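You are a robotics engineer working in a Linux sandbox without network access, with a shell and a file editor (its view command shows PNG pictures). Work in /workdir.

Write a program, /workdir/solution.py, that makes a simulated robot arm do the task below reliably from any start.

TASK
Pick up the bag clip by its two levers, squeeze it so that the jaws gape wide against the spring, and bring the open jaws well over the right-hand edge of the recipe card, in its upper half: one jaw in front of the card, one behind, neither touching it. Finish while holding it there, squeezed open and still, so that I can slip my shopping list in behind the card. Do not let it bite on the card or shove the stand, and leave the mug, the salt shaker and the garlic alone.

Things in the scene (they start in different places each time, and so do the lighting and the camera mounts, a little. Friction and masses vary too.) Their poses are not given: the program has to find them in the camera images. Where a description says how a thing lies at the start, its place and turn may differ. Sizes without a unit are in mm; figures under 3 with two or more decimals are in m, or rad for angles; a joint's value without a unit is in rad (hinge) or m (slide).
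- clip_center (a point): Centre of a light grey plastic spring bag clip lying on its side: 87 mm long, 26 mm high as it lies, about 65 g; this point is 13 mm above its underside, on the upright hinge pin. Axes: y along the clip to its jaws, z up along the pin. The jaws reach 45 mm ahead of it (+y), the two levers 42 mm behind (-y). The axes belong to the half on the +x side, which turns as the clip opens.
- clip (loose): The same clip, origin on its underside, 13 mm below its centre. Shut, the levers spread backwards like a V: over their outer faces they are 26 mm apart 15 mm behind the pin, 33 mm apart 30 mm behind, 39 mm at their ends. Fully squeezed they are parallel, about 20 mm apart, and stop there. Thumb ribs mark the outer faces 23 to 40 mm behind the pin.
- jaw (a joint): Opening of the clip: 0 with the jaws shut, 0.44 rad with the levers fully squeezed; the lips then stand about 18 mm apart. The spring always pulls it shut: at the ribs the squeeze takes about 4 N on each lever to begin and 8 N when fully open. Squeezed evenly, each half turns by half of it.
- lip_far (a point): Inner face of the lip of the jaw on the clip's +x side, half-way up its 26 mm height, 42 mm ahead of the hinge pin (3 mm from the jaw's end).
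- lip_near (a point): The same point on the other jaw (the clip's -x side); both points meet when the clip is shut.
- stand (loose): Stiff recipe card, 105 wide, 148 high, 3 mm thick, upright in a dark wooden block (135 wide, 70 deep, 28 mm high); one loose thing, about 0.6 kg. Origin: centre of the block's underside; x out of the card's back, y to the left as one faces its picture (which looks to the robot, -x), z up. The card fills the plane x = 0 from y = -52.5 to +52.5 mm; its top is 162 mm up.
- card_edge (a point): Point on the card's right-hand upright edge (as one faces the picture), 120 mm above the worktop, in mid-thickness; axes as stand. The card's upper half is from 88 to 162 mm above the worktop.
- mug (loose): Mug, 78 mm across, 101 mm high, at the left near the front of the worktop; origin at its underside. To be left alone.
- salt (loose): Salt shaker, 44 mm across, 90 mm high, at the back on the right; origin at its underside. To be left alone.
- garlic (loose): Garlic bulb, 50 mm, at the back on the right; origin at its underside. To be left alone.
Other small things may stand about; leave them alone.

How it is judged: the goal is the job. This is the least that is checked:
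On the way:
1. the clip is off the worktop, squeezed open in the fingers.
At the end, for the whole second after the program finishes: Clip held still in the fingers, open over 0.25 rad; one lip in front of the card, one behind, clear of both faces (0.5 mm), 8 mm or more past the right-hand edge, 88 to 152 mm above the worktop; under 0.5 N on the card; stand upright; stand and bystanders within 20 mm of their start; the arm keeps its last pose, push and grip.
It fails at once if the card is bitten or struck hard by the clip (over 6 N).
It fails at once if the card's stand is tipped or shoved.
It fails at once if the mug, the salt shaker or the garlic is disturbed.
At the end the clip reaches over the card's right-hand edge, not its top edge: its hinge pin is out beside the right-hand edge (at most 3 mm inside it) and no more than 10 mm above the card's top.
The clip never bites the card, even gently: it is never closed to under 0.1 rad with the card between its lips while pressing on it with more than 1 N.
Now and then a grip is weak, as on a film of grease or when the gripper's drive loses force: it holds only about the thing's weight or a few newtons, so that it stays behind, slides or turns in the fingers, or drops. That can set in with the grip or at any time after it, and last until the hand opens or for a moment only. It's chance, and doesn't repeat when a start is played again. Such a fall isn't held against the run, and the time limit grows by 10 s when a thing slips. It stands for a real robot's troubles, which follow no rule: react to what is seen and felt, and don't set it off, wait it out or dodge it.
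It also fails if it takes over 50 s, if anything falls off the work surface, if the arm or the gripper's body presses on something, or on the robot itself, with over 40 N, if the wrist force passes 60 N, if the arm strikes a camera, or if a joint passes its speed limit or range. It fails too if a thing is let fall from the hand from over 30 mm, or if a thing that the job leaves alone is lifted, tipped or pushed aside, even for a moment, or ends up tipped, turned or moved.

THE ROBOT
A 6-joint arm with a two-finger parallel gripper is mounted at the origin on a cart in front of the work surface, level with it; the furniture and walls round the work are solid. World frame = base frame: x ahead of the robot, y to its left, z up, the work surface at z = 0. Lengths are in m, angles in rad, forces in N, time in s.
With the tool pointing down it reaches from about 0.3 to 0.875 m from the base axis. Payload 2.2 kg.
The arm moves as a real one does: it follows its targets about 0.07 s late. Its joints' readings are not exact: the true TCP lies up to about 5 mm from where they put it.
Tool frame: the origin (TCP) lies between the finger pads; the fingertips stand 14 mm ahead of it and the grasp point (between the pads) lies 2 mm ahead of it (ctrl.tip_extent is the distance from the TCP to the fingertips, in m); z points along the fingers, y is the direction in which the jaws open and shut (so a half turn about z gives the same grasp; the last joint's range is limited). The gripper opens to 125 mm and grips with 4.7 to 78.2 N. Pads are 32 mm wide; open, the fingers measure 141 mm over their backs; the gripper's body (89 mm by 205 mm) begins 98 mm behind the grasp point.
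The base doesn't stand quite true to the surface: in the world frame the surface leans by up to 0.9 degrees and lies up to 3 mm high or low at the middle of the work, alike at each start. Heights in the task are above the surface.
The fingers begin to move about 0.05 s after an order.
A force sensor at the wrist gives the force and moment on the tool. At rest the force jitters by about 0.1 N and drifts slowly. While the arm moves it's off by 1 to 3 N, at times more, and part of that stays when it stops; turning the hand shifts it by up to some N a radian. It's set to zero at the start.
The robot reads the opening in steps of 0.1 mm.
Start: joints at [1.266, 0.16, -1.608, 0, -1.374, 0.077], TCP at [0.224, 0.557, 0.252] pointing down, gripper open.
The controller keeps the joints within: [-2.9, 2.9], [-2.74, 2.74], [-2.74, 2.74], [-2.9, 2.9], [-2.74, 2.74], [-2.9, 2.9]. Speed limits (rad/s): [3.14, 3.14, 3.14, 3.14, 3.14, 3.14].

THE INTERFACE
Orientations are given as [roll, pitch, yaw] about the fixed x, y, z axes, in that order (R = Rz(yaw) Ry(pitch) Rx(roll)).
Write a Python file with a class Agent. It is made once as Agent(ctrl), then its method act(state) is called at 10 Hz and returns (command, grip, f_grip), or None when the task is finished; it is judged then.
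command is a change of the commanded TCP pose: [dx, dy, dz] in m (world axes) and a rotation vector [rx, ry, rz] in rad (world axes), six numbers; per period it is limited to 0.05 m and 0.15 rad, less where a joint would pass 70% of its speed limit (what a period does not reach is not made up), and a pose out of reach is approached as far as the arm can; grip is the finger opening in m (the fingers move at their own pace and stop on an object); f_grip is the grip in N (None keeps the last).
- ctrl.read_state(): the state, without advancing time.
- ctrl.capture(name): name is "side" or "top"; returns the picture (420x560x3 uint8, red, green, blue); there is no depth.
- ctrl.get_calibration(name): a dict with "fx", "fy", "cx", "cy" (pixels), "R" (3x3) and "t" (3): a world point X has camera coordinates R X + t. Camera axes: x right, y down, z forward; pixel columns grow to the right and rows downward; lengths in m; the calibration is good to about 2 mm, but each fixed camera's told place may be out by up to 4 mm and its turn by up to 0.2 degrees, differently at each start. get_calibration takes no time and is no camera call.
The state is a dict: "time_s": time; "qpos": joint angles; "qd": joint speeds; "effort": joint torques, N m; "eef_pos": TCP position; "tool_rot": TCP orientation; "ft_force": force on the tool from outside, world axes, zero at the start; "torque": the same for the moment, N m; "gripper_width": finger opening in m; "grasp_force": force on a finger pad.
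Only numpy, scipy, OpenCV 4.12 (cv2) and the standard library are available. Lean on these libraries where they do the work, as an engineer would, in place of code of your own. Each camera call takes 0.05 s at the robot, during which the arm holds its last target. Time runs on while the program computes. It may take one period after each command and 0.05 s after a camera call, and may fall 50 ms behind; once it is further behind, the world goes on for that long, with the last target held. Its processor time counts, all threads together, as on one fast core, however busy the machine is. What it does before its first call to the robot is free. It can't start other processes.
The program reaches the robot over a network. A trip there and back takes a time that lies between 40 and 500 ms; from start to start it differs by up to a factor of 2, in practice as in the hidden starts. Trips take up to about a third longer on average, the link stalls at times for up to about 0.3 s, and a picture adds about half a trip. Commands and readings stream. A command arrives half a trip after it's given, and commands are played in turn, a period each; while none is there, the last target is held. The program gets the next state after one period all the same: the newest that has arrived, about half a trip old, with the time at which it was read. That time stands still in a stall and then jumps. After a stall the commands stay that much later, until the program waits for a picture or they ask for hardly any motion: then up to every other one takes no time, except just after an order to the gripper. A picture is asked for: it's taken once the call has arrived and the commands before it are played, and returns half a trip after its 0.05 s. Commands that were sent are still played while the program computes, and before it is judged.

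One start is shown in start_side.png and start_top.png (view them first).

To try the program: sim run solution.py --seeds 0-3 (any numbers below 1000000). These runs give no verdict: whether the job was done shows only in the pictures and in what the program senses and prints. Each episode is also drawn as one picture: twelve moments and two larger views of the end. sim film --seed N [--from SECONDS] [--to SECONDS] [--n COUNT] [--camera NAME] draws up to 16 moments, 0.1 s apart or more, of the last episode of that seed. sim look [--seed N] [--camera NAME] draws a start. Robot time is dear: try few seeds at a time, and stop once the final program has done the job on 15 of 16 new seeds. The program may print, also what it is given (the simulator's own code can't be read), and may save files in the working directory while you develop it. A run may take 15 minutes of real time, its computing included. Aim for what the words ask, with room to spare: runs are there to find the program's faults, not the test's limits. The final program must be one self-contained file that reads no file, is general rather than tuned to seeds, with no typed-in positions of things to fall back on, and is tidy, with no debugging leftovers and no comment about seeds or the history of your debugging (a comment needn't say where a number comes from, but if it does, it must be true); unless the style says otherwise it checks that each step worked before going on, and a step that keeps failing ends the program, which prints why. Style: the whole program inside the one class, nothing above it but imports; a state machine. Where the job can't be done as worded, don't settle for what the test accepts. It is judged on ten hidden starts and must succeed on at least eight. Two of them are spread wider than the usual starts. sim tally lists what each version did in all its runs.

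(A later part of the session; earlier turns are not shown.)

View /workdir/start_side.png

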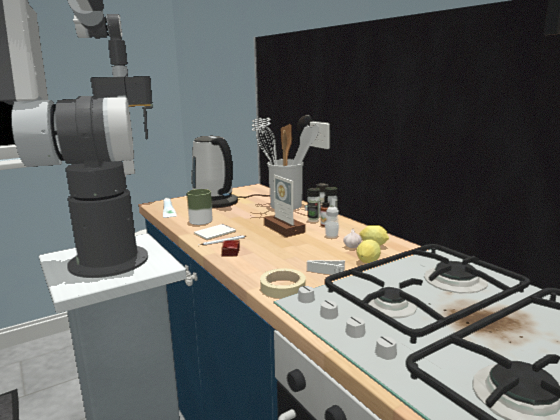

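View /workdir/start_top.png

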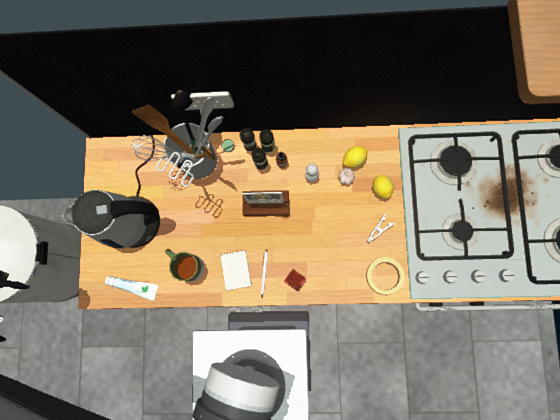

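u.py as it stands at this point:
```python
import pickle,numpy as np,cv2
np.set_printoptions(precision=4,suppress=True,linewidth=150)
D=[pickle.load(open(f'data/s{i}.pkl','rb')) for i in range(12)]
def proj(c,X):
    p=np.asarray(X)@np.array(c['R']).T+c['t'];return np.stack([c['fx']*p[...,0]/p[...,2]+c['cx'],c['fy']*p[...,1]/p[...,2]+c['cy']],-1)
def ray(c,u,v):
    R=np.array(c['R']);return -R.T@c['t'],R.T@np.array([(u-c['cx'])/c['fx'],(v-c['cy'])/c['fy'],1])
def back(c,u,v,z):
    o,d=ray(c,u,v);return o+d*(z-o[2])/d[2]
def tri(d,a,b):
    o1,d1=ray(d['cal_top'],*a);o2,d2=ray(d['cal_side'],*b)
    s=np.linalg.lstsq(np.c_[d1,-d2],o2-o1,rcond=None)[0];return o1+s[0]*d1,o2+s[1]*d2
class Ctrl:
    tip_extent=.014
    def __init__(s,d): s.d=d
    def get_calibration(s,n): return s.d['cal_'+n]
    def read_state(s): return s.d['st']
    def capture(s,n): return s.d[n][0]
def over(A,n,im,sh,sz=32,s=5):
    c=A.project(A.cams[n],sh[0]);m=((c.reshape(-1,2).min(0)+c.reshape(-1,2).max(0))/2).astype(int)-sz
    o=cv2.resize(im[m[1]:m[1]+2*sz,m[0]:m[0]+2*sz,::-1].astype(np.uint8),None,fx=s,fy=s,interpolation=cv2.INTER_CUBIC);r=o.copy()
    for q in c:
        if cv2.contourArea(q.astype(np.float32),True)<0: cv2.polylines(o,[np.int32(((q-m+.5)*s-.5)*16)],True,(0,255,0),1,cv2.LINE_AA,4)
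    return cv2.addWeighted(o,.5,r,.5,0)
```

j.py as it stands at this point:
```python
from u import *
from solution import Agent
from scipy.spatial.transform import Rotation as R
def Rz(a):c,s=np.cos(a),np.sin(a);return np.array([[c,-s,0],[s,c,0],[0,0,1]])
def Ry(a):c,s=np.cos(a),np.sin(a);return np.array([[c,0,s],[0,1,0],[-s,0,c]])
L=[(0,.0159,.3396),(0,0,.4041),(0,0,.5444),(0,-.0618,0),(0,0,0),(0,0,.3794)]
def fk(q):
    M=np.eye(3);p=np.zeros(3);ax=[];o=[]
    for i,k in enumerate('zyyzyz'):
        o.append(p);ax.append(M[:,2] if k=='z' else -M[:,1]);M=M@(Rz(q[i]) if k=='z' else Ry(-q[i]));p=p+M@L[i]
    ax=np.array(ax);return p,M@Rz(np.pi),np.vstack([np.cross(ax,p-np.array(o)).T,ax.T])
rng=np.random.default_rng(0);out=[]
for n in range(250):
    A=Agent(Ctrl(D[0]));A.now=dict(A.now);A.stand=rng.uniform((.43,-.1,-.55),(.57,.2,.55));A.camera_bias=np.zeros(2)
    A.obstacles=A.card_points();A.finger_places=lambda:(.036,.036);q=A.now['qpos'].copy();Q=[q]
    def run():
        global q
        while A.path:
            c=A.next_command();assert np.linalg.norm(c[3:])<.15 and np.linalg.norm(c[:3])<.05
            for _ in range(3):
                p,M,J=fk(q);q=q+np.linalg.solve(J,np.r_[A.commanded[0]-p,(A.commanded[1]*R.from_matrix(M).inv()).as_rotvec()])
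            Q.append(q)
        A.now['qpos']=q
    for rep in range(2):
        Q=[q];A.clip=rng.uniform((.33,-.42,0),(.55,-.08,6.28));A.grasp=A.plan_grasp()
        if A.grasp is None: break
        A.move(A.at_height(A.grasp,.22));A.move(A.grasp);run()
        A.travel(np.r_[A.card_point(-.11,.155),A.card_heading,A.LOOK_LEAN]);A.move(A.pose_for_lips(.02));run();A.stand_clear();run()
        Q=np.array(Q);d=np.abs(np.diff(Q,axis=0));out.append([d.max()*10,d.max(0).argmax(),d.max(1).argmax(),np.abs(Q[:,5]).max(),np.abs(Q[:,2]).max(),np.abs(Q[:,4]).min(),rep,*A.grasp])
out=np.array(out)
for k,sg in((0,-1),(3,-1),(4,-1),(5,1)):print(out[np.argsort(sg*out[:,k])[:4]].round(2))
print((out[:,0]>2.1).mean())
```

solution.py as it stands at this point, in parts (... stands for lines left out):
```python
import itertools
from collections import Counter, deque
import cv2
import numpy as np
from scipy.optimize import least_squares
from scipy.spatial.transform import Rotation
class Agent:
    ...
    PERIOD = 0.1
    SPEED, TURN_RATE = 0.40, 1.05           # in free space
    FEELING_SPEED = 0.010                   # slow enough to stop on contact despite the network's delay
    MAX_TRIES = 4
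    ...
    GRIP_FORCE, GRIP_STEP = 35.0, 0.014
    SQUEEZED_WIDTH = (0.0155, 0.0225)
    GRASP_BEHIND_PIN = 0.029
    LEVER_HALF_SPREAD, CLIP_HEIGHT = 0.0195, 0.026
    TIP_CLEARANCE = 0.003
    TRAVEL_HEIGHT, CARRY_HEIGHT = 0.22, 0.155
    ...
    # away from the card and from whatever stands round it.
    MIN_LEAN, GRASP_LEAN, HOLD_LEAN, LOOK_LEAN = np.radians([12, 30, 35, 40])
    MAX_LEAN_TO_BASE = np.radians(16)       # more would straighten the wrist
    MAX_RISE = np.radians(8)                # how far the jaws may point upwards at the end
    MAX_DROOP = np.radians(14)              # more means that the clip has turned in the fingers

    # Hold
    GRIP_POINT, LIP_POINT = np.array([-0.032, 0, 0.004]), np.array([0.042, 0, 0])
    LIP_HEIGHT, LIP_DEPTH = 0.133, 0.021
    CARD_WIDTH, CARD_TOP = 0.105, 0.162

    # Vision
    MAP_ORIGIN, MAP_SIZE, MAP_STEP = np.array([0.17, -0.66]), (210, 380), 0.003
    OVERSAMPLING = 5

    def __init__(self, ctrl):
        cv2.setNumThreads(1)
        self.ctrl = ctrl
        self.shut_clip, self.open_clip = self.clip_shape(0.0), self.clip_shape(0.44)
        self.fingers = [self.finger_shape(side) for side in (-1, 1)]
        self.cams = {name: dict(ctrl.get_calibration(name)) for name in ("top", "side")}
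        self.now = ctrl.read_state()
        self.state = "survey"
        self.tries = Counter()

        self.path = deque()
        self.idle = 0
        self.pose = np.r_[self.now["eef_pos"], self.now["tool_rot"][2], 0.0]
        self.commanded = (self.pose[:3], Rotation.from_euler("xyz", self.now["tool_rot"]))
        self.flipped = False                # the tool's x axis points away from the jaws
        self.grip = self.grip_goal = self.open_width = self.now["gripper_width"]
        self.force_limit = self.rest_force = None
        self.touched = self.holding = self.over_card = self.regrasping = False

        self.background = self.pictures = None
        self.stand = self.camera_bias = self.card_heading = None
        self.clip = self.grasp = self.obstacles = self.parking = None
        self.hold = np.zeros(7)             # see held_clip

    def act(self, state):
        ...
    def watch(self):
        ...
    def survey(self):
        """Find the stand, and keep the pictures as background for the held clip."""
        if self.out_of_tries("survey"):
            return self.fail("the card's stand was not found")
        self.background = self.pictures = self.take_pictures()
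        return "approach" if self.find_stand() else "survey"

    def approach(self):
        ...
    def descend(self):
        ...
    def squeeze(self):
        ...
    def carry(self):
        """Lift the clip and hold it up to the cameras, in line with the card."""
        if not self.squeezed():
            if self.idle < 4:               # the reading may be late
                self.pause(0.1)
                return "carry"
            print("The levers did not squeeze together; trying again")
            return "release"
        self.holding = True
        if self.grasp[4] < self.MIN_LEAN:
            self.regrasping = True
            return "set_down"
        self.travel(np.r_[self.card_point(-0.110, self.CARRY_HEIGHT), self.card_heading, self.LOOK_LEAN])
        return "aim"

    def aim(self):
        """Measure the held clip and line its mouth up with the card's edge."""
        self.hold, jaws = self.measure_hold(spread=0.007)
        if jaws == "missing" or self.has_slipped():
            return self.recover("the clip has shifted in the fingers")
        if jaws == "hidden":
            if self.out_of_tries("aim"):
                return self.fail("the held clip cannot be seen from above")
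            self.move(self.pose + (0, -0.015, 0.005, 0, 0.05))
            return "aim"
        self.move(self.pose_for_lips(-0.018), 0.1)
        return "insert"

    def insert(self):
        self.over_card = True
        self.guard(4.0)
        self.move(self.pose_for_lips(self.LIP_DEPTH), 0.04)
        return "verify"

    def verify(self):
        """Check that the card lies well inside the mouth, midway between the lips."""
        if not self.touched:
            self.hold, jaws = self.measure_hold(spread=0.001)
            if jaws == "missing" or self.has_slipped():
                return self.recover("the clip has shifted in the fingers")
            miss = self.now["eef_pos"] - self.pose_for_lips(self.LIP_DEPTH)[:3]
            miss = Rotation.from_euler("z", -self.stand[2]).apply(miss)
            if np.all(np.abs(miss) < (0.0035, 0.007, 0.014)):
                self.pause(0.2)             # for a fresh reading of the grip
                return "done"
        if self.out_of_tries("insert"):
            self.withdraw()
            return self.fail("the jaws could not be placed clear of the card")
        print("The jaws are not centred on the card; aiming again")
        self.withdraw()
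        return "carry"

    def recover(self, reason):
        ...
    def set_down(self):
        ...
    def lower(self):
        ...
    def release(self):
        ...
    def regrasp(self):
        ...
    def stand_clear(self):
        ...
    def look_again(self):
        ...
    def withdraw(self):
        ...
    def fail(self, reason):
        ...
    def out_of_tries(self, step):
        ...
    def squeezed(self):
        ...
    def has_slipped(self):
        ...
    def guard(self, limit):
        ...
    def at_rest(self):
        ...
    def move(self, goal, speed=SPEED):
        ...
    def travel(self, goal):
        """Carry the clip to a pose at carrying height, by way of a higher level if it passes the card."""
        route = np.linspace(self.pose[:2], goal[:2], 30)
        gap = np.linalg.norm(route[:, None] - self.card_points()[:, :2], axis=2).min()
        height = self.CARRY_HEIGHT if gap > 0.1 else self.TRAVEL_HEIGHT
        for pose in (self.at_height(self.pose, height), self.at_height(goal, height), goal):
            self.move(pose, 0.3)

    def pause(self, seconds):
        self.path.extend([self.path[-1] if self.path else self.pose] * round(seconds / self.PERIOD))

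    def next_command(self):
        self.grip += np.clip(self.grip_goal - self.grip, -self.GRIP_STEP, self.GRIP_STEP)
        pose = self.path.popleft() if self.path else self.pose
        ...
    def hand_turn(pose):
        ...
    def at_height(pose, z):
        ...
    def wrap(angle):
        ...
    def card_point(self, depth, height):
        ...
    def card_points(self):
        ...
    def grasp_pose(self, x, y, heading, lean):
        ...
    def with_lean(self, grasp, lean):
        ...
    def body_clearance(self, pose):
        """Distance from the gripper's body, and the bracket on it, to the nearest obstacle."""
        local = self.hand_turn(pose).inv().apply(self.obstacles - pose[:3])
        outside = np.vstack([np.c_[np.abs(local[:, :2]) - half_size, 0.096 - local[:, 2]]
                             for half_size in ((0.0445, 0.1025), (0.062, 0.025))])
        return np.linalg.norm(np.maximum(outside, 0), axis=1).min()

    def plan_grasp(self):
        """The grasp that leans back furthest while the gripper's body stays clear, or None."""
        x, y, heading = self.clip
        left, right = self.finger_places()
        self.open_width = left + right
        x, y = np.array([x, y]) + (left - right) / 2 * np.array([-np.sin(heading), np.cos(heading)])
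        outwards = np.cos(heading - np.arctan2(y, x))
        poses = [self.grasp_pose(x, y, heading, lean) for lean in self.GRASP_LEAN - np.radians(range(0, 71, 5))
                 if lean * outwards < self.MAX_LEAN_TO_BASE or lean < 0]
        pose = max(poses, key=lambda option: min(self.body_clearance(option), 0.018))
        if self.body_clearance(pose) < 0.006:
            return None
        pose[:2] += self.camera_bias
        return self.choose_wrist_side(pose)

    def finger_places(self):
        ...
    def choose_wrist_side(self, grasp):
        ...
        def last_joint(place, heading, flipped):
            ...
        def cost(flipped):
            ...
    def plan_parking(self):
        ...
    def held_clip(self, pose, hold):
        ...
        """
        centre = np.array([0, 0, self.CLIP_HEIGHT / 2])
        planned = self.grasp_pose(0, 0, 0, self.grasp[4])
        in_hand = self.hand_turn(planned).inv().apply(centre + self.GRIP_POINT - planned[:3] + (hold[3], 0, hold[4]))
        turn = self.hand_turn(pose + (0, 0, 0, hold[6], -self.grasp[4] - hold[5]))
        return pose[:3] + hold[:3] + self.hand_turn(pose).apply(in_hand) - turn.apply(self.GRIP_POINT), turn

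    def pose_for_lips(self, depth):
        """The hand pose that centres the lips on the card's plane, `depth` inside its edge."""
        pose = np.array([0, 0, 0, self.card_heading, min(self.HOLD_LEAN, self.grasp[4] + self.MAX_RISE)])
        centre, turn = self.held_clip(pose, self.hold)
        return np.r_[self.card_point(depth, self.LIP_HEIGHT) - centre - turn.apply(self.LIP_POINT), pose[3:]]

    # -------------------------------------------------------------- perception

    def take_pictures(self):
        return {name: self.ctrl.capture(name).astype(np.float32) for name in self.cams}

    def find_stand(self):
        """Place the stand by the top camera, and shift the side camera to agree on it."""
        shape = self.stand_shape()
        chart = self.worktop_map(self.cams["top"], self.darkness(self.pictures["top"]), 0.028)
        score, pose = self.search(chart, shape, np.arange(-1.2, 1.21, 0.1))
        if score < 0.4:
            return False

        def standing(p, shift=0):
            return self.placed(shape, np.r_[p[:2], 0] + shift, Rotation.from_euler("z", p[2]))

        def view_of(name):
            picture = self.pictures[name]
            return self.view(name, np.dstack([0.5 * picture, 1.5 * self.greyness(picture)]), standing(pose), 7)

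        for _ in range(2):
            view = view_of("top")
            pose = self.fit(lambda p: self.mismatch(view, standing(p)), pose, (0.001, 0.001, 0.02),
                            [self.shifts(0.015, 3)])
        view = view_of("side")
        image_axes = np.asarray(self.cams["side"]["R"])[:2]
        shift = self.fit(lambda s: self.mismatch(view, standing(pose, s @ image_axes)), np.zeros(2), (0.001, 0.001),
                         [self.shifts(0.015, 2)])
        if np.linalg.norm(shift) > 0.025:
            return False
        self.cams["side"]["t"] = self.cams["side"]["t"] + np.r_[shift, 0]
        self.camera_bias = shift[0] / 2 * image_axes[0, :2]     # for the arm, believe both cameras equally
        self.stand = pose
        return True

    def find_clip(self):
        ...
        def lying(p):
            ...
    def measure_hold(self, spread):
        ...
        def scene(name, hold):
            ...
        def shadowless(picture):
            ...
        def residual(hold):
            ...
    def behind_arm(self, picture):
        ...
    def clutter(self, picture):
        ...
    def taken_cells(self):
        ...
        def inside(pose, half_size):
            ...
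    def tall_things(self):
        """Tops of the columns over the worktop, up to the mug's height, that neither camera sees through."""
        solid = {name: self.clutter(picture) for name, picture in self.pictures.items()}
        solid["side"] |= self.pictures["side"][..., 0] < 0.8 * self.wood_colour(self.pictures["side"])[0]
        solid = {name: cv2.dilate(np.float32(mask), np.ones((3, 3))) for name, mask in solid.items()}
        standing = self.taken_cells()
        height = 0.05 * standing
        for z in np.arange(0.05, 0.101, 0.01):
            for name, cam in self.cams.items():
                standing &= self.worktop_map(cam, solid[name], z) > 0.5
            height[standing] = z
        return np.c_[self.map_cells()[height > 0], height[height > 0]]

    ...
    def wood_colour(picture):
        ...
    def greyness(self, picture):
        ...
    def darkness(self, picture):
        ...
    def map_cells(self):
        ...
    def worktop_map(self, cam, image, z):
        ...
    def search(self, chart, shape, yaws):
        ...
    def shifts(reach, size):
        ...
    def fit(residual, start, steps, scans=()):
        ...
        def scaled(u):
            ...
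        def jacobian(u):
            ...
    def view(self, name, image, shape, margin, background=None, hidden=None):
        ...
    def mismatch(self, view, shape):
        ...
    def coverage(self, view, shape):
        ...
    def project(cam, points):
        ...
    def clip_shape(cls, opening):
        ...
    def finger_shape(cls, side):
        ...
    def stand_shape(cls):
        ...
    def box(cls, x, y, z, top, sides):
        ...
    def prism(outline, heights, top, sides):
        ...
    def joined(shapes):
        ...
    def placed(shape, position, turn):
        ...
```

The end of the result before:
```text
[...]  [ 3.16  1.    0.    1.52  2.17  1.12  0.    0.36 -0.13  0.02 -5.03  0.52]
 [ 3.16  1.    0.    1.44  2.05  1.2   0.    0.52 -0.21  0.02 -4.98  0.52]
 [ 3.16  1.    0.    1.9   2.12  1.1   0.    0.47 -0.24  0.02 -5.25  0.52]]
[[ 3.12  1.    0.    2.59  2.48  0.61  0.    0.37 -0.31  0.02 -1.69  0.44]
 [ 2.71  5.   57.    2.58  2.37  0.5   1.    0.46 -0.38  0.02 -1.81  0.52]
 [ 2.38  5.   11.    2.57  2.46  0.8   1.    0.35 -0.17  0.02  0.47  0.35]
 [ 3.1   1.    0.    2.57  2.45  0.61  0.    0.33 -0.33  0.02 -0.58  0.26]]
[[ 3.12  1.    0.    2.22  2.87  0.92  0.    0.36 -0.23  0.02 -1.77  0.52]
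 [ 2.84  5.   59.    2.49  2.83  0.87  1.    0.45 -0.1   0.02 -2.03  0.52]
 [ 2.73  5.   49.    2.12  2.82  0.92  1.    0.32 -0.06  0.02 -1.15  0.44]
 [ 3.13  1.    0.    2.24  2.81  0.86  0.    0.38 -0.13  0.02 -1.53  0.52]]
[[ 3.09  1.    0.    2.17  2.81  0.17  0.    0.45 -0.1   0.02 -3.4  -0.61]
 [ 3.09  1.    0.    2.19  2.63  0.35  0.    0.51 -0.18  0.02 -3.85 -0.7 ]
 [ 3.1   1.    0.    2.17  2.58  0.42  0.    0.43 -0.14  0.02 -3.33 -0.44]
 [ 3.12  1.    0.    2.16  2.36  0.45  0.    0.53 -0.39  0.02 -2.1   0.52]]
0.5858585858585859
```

```bash
cd /workdir; python3 - <<'E'
s=open('solution.py').read()
s=s.replace("np.arange(0.05, 0.101, 0.01)","np.linspace(0.055, 0.095, 5)").replace("up to the mug's height, that neither camera sees through","a little over salt-shaker height at most, that\n        neither camera sees through").replace("cv2.dilate(np.float32(mask), np.ones((3, 3))) for name, mask in solid.items()}","cv2.morphologyEx(np.float32(mask), cv2.MORPH_CLOSE, np.ones((3, 3)))\n                 for name, mask in solid.items()}").replace("(option), 0.018)","(option), 0.0175)")
open('solution.py','w').write(s)
s=open('j.py').read()
s=s.replace("else -M[:,1])","else M[:,1]*(1 if i==1 else -1))").replace("Ry(-q[i])","Ry(q[i]*(1 if i==1 else -1))")
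open('j.py','w').write(s)
E
python3 j.py; python3 h.py | tail -12
```

View /workdir/m2.png

```text
[[ 3.01  5.   60.    2.28  2.53  0.53  1.    0.54 -0.28  0.02 -2.12  0.52]
 [ 3.    5.   61.    2.48  2.67  0.62  1.    0.35 -0.15  0.02 -2.03  0.52]
 [ 2.99  5.   54.    2.28  2.63  0.61  1.    0.46 -0.1   0.02 -1.61  0.52]
 [ 2.97  5.   72.    2.19  2.54  0.55  0.    0.41 -0.36  0.02 -1.96  0.52]]
[[ 2.27  5.   67.    2.59  2.48  0.61  0.    0.37 -0.31  0.02 -1.69  0.44]
 [ 2.71  5.   57.    2.58  2.37  0.5   1.    0.46 -0.38  0.02 -1.81  0.52]
 [ 2.38  5.   11.    2.57  2.46  0.8   1.    0.35 -0.17  0.02  0.47  0.35]
 [ 1.49  0.   17.    2.57  2.45  0.61  0.    0.33 -0.33  0.02 -0.58  0.26]]
[[ 2.34  5.   75.    2.22  2.87  0.92  0.    0.36 -0.23  0.02 -1.77  0.52]
 [ 2.84  5.   59.    2.49  2.83  0.87  1.    0.45 -0.1   0.02 -2.03  0.52]
 [ 2.73  5.   49.    2.12  2.82  0.92  1.    0.32 -0.06  0.02 -1.15  0.44]
 [ 2.72  5.   70.    2.24  2.81  0.86  0.    0.38 -0.13  0.02 -1.53  0.52]]
[[ 1.32  5.   87.    2.17  2.81  0.17  0.    0.45 -0.1   0.02 -3.4  -0.61]
 [ 2.09  3.   31.    2.19  2.63  0.35  0.    0.51 -0.18  0.02 -3.85 -0.7 ]
 [ 1.38  5.   88.    2.17  2.58  0.42  0.    0.43 -0.14  0.02 -3.33 -0.44]
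 [ 2.75  5.   76.    2.16  2.36  0.45  0.    0.53 -0.39  0.02 -2.1   0.52]]
0.12525252525252525
0 descend [ 0.5178 -0.0613 -0.3893] 5.0 0.025 [0.036 0.036] [ 0.4588 -0.2223  0.0183  1.1815  0.0873] 1.02 0.08
1 descend [0.5027 0.1504 0.3603] 15.0 0.052 [0.036 0.036] [ 0.4508 -0.3136  0.0207  1.9311  0.2618] 2.16 0.05
2 descend [ 0.4621  0.0044 -0.3264] 25.0 0.043 [0.036 0.036] [ 0.4749 -0.2999  0.0225  1.2444  0.4363] 0.96 0.10
3 descend [ 0.4861 -0.0312 -0.3178] 5.0 0.022 [0.036 0.036] [ 0.4608 -0.238   0.0183 -5.0302  0.0873] 1.07 0.05
4 descend [ 0.4935 -0.0341 -0.3398] 30.0 0.027 [0.036 0.036] [ 0.4143 -0.3302  0.0231 -5.0522  0.5236] 1.09 0.07
5 descend [0.4842 0.0563 0.2946] 30.0 0.033 [0.036 0.036] [ 0.4343 -0.2856  0.0231 -4.4178  0.5236] 1.65 0.06
6 descend [0.4752 0.0875 0.0222] 0.0 0.018 [0.036 0.036] [ 0.4556 -0.149   0.017  -4.6902  0.    ] 1.41 0.05
7 descend [ 0.4587  0.0888 -0.2181] 20.0 0.031 [0.036 0.036] [ 0.4033 -0.2403  0.0216  1.3527  0.3491] 1.93 0.08
8 descend [0.4867 0.0109 0.2294] 30.0 0.021 [0.036 0.036] [ 0.4323 -0.3162  0.0231 -4.483   0.5236] 1.51 0.06
9 descend [ 0.5435  0.0099 -0.2543] 15.0 0.061 [0.036  0.0315] [ 0.4023 -0.3146  0.0207  1.3165  0.2618] 1.02 0.10
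10 descend [ 0.4653  0.0678 -0.1416] 30.0 0.02 [0.036 0.036] [ 0.4655 -0.3317  0.0231 -4.8539  0.5236] 1.02 0.06
11 descend [ 0.4706 -0.083   0.0748] -20.0 0.025 [0.0321 0.036 ] [ 0.427  -0.2669  0.0216  1.6456 -0.3491] 1.44 0.12
```

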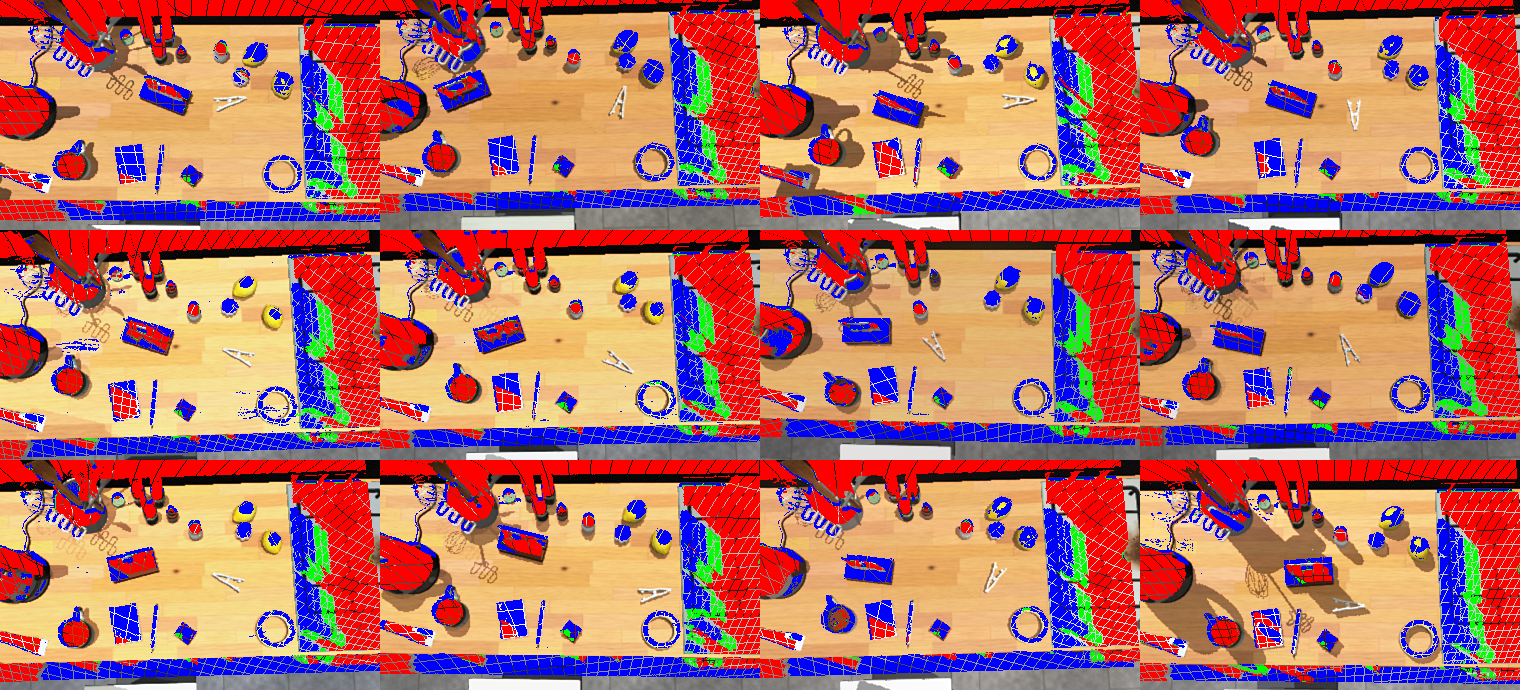

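```bash
cd /workdir; python3 - <<'E'
s=open('solution.py').read()
def rep(a,b):
    global s
    assert s.count(a)==1,a
    s=s.replace(a,b)
i=s.index('    def move(');j=s.index('    def pause(')
s=s[:i]+'''    def move(self, goal, speed=SPEED, bow=np.zeros(5)):
        """Queue a move with a smooth start and stop; half-way it is `bow` off the straight line."""
        start = self.path[-1] if self.path else self.pose
        change = goal - start
        extent = np.abs(change) + np.pi * np.abs(bow)
        cruise = max(np.linalg.norm(extent[:3]) / speed, np.linalg.norm(extent[3:] * (1, 1.5)) / self.TURN_RATE, 0.001)
        ramp = min(0.5, np.sqrt(cruise / 2))
        times = (np.arange(np.ceil((max(cruise, ramp) + ramp) / self.PERIOD)) + 0.5) * self.PERIOD
        rates = np.minimum(np.minimum(times, times[::-1]), ramp)
        for share in np.cumsum(rates) / rates.sum():
            self.path.append(start + share * change + np.sin(np.pi * share) * bow)

    def travel(self, goal):
        """Carry the clip to a pose at carrying height, by way of a higher level if it passes the card.

        In a wide turn the hand straightens up, or the wrist would swing into the wall or the base.
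        """
        route = np.linspace(self.pose[:2], goal[:2], 30)
        gap = np.linalg.norm(route[:, None] - self.card_points()[:, :2], axis=2).min()
        height = self.CARRY_HEIGHT if gap > 0.1 else self.TRAVEL_HEIGHT
        straighten = max(self.pose[4] + goal[4] - 0.1, 0) / 2 * np.clip(abs(goal[3] - self.pose[3]) - 0.7, 0, 1)
        self.move(self.at_height(self.pose, height), 0.3)
        self.move(self.at_height(goal, height), 0.3, straighten * np.array([0, 0, 0.06, 0, -1]))
        self.move(goal, 0.3)

'''+s[j:]
rep("self.travel(np.r_[self.card_point(-0.110, self.CARRY_HEIGHT), self.card_heading, self.LOOK_LEAN])","self.travel(self.look_pose())")
rep('''to the nearest obstacle."""''','''to the nearest obstacle or the wall."""''')
rep('''        return np.linalg.norm(np.maximum(outside, 0), axis=1).min()
''','''        return min(np.linalg.norm(np.maximum(outside, 0), axis=1).min(), self.wall_clearance(pose))

    def wall_clearance(self, pose):
        """Distance to the back wall of spheres round the gripper body's corners and round the wrist."""
        centres = [(0, y, z) for y in (-0.072, 0.072) for z in (0.11, 0.21)] + [(0, 0, 0.38)]
        radii = [0.036] * 4 + [0.085]
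        return self.wall_x - pose[0] - np.max(self.hand_turn(pose).apply(centres)[:, 0] + radii)
''')
i=s.index('    def pose_for_lips(');j=s.index('    # -------------------------------------------------------------- perception')
s=s[:i]+'''    def look_pose(self):
        """Where to show the clip to the cameras: just off the card's edge, and clear of the wall."""
        pose = np.r_[self.card_point(-0.110, self.CARRY_HEIGHT), self.card_heading, self.LOOK_LEAN]
        if self.wall_clearance(pose) < 0.03:
            pose[3] -= max(self.stand[2], 0)
            pose[0] -= max(0.03 - self.wall_clearance(pose), 0)
        return pose

    def plan_insertion(self):
        """Hand poses with the mouth just short of the card's edge, and over it.

        If the wall is in the way the hand leans less, and then comes in slightly askew.
        """
        def pose_for(lean, askew):
            pose = np.array([0, 0, 0, self.card_heading - askew, lean])
            centre, turn = self.held_clip(pose, self.hold)
            mouth = centre + turn.apply((self.LIP_REACH - self.LIP_DEPTH / 2, 0, 0))
            return np.r_[self.card_point(self.LIP_DEPTH / 2, self.MOUTH_HEIGHT) - mouth, pose[3:]]

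        run_up = np.r_[self.card_point(-0.037, 0) - self.card_point(0, 0), 0, 0]
        full = min(self.HOLD_LEAN, self.grasp[4] + self.MAX_RISE)
        options = [pose_for(lean, 0) for lean in np.linspace(full, 0.3, 5)]
        options += [pose_for(lean, 0.12) for lean in (0.3, 0.2, 0.1, 0)]
        final = max(options, key=lambda pose: min(self.wall_clearance(pose + run_up) - self.hold[0], 0.012))
        return final + run_up, final

'''+s[j:]
rep("self.move(self.pose_for_lips(-0.018), 0.1)","self.move(self.plan_insertion()[0], 0.1)")
rep("self.move(self.pose_for_lips(self.LIP_DEPTH), 0.04)","self.move(self.plan_insertion()[1], 0.04)")
rep('''            miss = self.now["eef_pos"] - self.pose_for_lips(self.LIP_DEPTH)[:3]
            miss = Rotation.from_euler("z", -self.stand[2]).apply(miss)
            if np.all(np.abs(miss) < (0.0035, 0.007, 0.014)):''','''            miss = self.mouth_miss(np.r_[self.now["eef_pos"], self.pose[3:]])
            miss = Rotation.from_euler("z", -self.stand[2]).apply(miss)
            if np.all(np.abs(miss) < self.HOLD_TOLERANCE):''')
rep('''            centre, turn = self.held_clip(pose, self.hold)
            mouth = centre + turn.apply((self.LIP_REACH - self.LIP_DEPTH / 2, 0, 0))
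            return np.r_[self.card_point(self.LIP_DEPTH / 2, self.MOUTH_HEIGHT) - mouth, pose[3:]]
''','''            return np.r_[-self.mouth_miss(pose), pose[3:]]
''')
rep('''    def plan_insertion(self):''','''    def mouth_miss(self, pose):
        """How far the middle of the jaws' overlap with the card is from its goal."""
        centre, turn = self.held_clip(pose, self.hold)
        mouth = centre + turn.apply((self.LIP_REACH - self.LIP_DEPTH / 2, 0, 0))
        return mouth - self.card_point(self.LIP_DEPTH / 2, self.MOUTH_HEIGHT)

    def plan_insertion(self):''')
rep('''    GRIP_POINT, LIP_POINT = np.array([-0.032, 0, 0.004]), np.array([0.042, 0, 0])
    LIP_HEIGHT, LIP_DEPTH = 0.133, 0.021
''','''    GRIP_POINT = np.array([-0.032, 0, 0.004])       # where the pads press, from the clip's centre
    LIP_REACH, LIP_DEPTH, MOUTH_HEIGHT = 0.042, 0.021, 0.132
    HOLD_TOLERANCE = (0.0035, 0.007, 0.014)         # across the card, along it, in height
''')
rep("self.stand = self.camera_bias","self.stand = self.wall_x = self.camera_bias")
rep('''        return "approach" if self.find_stand()''','''        self.wall_x = self.find_wall()
        return "approach" if self.find_stand()''')
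rep('''    def find_stand(self):''','''    def find_wall(self):
        """The x at which the worktop ends."""
        bare = self.worktop_map(self.cams["top"], np.float32(~self.clutter(self.pictures["top"])), 0).mean(axis=0)
        return self.MAP_ORIGIN[0] + (np.argmax(bare[:-2] - bare[2:]) + 1) * self.MAP_STEP

    def find_stand(self):''')
rep('"""Find the stand, and keep','"""Find the wall and the stand, and keep')
open('solution.py','w').write(s)
s=open('j.py').read()
s=s.replace("A.travel(np.r_[A.card_point(-.11,.155),A.card_heading,A.LOOK_LEAN]);A.move(A.pose_for_lips(.02))","A.travel(A.look_pose());[A.move(p,.1) for p in A.plan_insertion()]").replace("A.camera_bias=","A.wall_x=.73;A.camera_bias=").replace("Q.append(q)","Q.append(q);W.append(A.wall_clearance(A.pose))").replace("Q=[q];A.clip","W=[];Q=[q];A.clip").replace("*A.grasp])","*A.grasp,min(W)*1000,np.argmin(W),*A.stand])").replace("(5,1))","(5,1),(12,1))")
open('j.py','w').write(s)
E
python3 j.py; python3 -c "
from u import *
from solution import Agent
for d in D:
    A=Agent(Ctrl(d));A.pictures=A.take_pictures();print(round(A.find_wall(),3),end=' ')"
cat > dbg_tail.py <<'E'

import pickle
Base=Agent
class Agent(Base):
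    PROBE=False
    def __init__(s,c):
        super().__init__(c); s.log=[]; s.shots=[]; s.seq=[]; s.looks=[]; s.sides=[1,-1] if s.PROBE else []
    def act(s,st):
        r=super().act(st); s.log.append((s.state,st,s.pose))
        if not s.seq or s.seq[-1][0]!=s.state: s.seq.append((s.state,st['time_s']))
        if r is None:
            tag='%08d'%(abs(s.cams['top']['t'][0])*1e8)
            print(tag,'stand',s.stand.round(3),'lean',np.degrees([s.grasp[4],s.pose[4]]).round(),' '.join('%s@%.1f'%x for x in s.seq))
            pickle.dump(dict(log=s.log,shots=s.shots,bg=s.background,looks=s.looks,cams=s.cams,stand=s.stand),open('data/r_%s.pkl'%tag,'wb'))
        return r
    def look_again(s):
        r=super().look_again(); s.looks.append({k:v.astype(np.uint8) for k,v in s.pictures.items()}); return r
    def take_pictures(s):
        s.last=super().take_pictures(); return s.last
    def measure_hold(s,spread):
        h,j=super().measure_hold(spread); p=np.r_[s.now['eef_pos'],s.pose[3:]]
        s.shots.append((p,s.grasp,s.hold,h,{k:v.astype(np.uint8) for k,v in s.last.items()})); o=s.hold; s.hold=h
        print(s.state,(h*1000).round(1),j,'w',round(s.now['gripper_width']*1000,1),'miss',(Rotation.from_euler('z',-s.stand[2]).apply(s.mouth_miss(p))*1000).round(1)); s.hold=o
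        return h,j
    def verify(s):
        r=super().verify()
        if r=='done' and s.sides: s.mid=s.pose; s.off=.003; s.F=[]; return 'probe'
        return r
    def probe(s):
        n=np.array([np.cos(s.stand[2]),np.sin(s.stand[2]),0])
        f=np.mean([l[1]['ft_force'] for l in s.log[-2:]]+[s.now['ft_force']],0)@n*-s.sides[0]
        if s.off>.003: s.F.append(f)
        if (len(s.F)>1 and f-np.median(s.F[:-1])>1.0) or s.off>.011:
            print('contact side',s.sides.pop(0),round((s.now['eef_pos']-s.shots[-1][0][:3])@n*1000,1),np.round(s.F,1)); s.off=.003; s.F=[]
            s.move(s.mid); return 'probe' if s.sides else 'done'
        s.off+=.0005; s.move(s.mid+np.r_[n,0,0]*s.off*s.sides[0]); s.pause(.6); return 'probe'
E
cat solution.py dbg_tail.py | sed 's/PROBE=False/PROBE=True/' > exp.py; sim run exp.py --seeds 1-2;  sim run exp.py --seeds 9; cat solution.py dbg_tail.py > dbg.py; sim run dbg.py --seeds 11
```

```text
[[  2.88   5.    13.     2.07   2.43   0.7    1.     0.32  -0.28   0.02   0.     0.35 196.79  82.     0.48   0.14  -0.3 ]
 [  2.49   5.    14.     2.13   2.29   0.83   1.     0.48  -0.35   0.02   0.38   0.44 222.86  73.     0.48   0.05  -0.43]
 [  2.39   5.    16.     2.16   2.38   0.75   1.     0.41  -0.13   0.02   0.54   0.35 213.83  75.     0.45   0.12  -0.24]
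 [  2.38   5.    11.     2.57   2.46   0.8    1.     0.35  -0.17   0.02   0.47   0.35  48.02  69.     0.45  -0.08   0.37]]
[[ 1.37  5.   50.    2.58  2.29  0.85  1.    0.46 -0.38  0.02 -1.81  0.52 45.12 93.    0.43 -0.05  0.42]
 [ 2.38  5.   11.    2.57  2.46  0.8   1.    0.35 -0.17  0.02  0.47  0.35 48.02 69.    0.45 -0.08  0.37]
 [ 2.18  5.   12.    2.52  2.5   0.74  1.    0.31 -0.23  0.02  0.12  0.35 57.91 75.    0.46 -0.06  0.31]
 [ 1.49  0.   17.    2.5   2.45  0.61  0.    0.33 -0.33  0.02 -0.58  0.26 70.61 98.    0.45 -0.04  0.46]]
[[  1.23   3.    30.     2.17   2.81   0.17   0.     0.45  -0.1    0.02  -3.4   -0.61 141.55 111.     0.48  -0.03  -0.23]
 [  1.36   0.    17.     2.11   2.75   0.77   0.     0.31  -0.13   0.02  -0.55   0.26 183.16  96.     0.52  -0.02  -0.5 ]
 [  1.38   0.    17.     2.36   2.71   0.74   0.     0.32  -0.12   0.02  -0.25   0.26  31.67  81.     0.56  -0.1    0.11]
 [  1.48   5.    66.     2.12   2.7    0.92   1.     0.32  -0.06   0.02  -1.15   0.44 209.84  92.     0.46   0.13  -0.25]]
[[  1.23   3.    30.     2.17   2.81   0.17   0.     0.45  -0.1    0.02  -3.4   -0.61 141.55 111.     0.48  -0.03  -0.23]
 [  2.09   3.    32.     2.19   2.63   0.35   0.     0.51  -0.18   0.02  -3.85  -0.7   13.74  91.     0.57  -0.06   0.4 ]
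 [  1.13   0.    16.     2.17   2.58   0.42   0.     0.43  -0.14   0.02  -3.33  -0.44 141.42 113.     0.5   -0.07  -0.51]
 [  1.13   5.    50.     1.78   2.31   0.55   0.     0.51  -0.07   0.02  -2.78  -0.44  47.78  68.     0.51   0.03   0.11]]
[[  0.91   0.   133.     1.91   2.16   0.86   1.     0.49  -0.15   0.02  -1.53   0.35  -5.75  74.     0.56   0.02   0.46]
 [  0.92   0.   136.     2.29   2.16   0.7    1.     0.47  -0.25   0.02   0.14   0.26   0.91 101.     0.56  -0.1    0.53]
 [  1.21   5.    61.     2.29   2.48   0.77   0.     0.37  -0.31   0.02  -1.69   0.44   2.22 119.     0.56  -0.1    0.53]
 [  1.28   5.    61.     2.21   2.42   0.91   0.     0.4   -0.13   0.02  -1.49   0.52   6.29 116.     0.56   0.07   0.46]]
0.01616161616161616
0.74 0.734 0.74 0.737 0.731 0.734 0.737 0.737 0.734 0.743 0.737 0.731 seed 1: ran (44.56 s, 1.08 s of it while the program computed)
  peaks (forces smoothed over 0.04 s; joint_speed as a share of its limit): {'wrist_N': 4.49, 'joint_speed': 0.39}
  printed:
    aim [ -1.4   1.1   6.3   0.2  -6.1 -35.3 -16.3] seen w 18.5 miss [ 22.8 -62.3  44.4]
    verify [ -0.9   1.8   7.   -0.2  -5.4 -37.3 -18.6] hidden w 18.5 miss [ 1.7 -1.3  1.7]
    contact side 1 10.7 [-0.7 -0.8 -0.7  0.1  0.1  0.1  0.2  0.1 -0.   0.3  0.2  0.2 -0.2  0.1
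     -0.1  1.4]
    contact side -1 -10.9 [1.7 1.7 1.6 1.7 1.7 1.7 1.8 1.9 1.9 2.1 2.1 2.1 1.9 2.1 1.8 1.8]
    08202565 stand [0.503 0.15  0.36 ] lean [15. 23.] descend@0.0 squeeze@5.2 carry@8.5 aim@9.5 insert@14.5 verify@16.8 probe@18.4 done@42.5
seed 2: ran (44.56 s, 0.61 s of it while the program computed)
  peaks (forces smoothed over 0.04 s; joint_speed as a share of its limit): {'wrist_N': 2.39, 'joint_speed': 0.41}
  printed:
    aim [  5.6   2.5   1.1   3.1   0.7 -41.5 -19.7] seen w 18.5 miss [  6.6 -50.8  35.3]
    verify [  5.4   1.9   1.1   3.5   1.3 -57.8 -28.3] seen w 18.5 miss [ 1.5 -1.1  1.9]
    contact side 1 11.1 [ 0.  -0.1  0.1  0.4  0.9  1.   0.7  0.7  0.9  0.8  0.9  1.   1.   0.8
      1.   0.9]
    contact side -1 -11.0 [1.1 0.9 1.  1.  1.2 1.1 1.3 1.  1.1 1.2 1.3 1.2 1.1 1.2 1.1 1.1]
    06920865 stand [ 0.462  0.004 -0.326] lean [25. 33.] descend@0.0 squeeze@5.2 carry@8.5 aim@9.5 insert@15.1 verify@16.8 probe@18.4 done@42.5
seed 1 drawn, picture: /workdir/pics/film_18_1.png
seed 2 drawn, picture: /workdir/pics/film_18_2.png
2 run
seed 9: ran (35.17 s, 0.99 s of it while the program computed)
  peaks (forces smoothed over 0.04 s; joint_speed as a share of its limit): {'wrist_N': 2.56, 'joint_speed': 0.37}
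  printed:
    aim [  6.4  -2.    2.8   7.7  -4.8 -35.1 -16.4] seen w 18.5 miss [  8.6 -53.   45.5]
    verify [  6.9  -2.3   4.1   6.8  -4.6 -35.5 -22.9] seen w 18.5 miss [ 1.9 -2.6  1.6]
    contact side 1 5.6 [-0.1 -0.   0.   0.2  0.6  1.2]
    contact side -1 -8.8 [ 0.  -0.1 -0.1 -0.2 -0.   0.1 -0.1 -0.   0.   0.3  1.   1.1]
    07169374 stand [ 0.543  0.01  -0.254] lean [15. 23.] descend@0.0 squeeze@5.3 carry@8.7 aim@9.7 insert@15.2 verify@17.3 probe@18.8 done@33.0
seed 9 drawn, picture: /workdir/pics/film_19_9.png
1 run
seed 11: ran (29.22 s, 1.05 s of it while the program computed)
  peaks (forces smoothed over 0.04 s; joint_speed as a share of its limit): {'wrist_N': 2.02, 'joint_speed': 0.36}
  printed:
    aim [ -4.9  -0.9   3.8  -3.   -3.2  -4.1 -17.7] seen w 18.5 miss [ -3.  -59.4  24.4]
    verify [ -4.8  -1.3   3.8  -3.2  -3.1 -10.1 -23.3] seen w 18.5 miss [ 1.4 -1.7  0.7]
    08583150 stand [ 0.471 -0.083  0.075] lean [30. 35.] descend@0.0 squeeze@5.4 carry@8.7 lower@9.7 release@16.6 regrasp@18.0 squeeze@18.7 carry@20.8 aim@21.8 insert@23.9 verify@25.6 done@27.1
seed 11 drawn, picture: /workdir/pics/film_20_11.png
1 run
```

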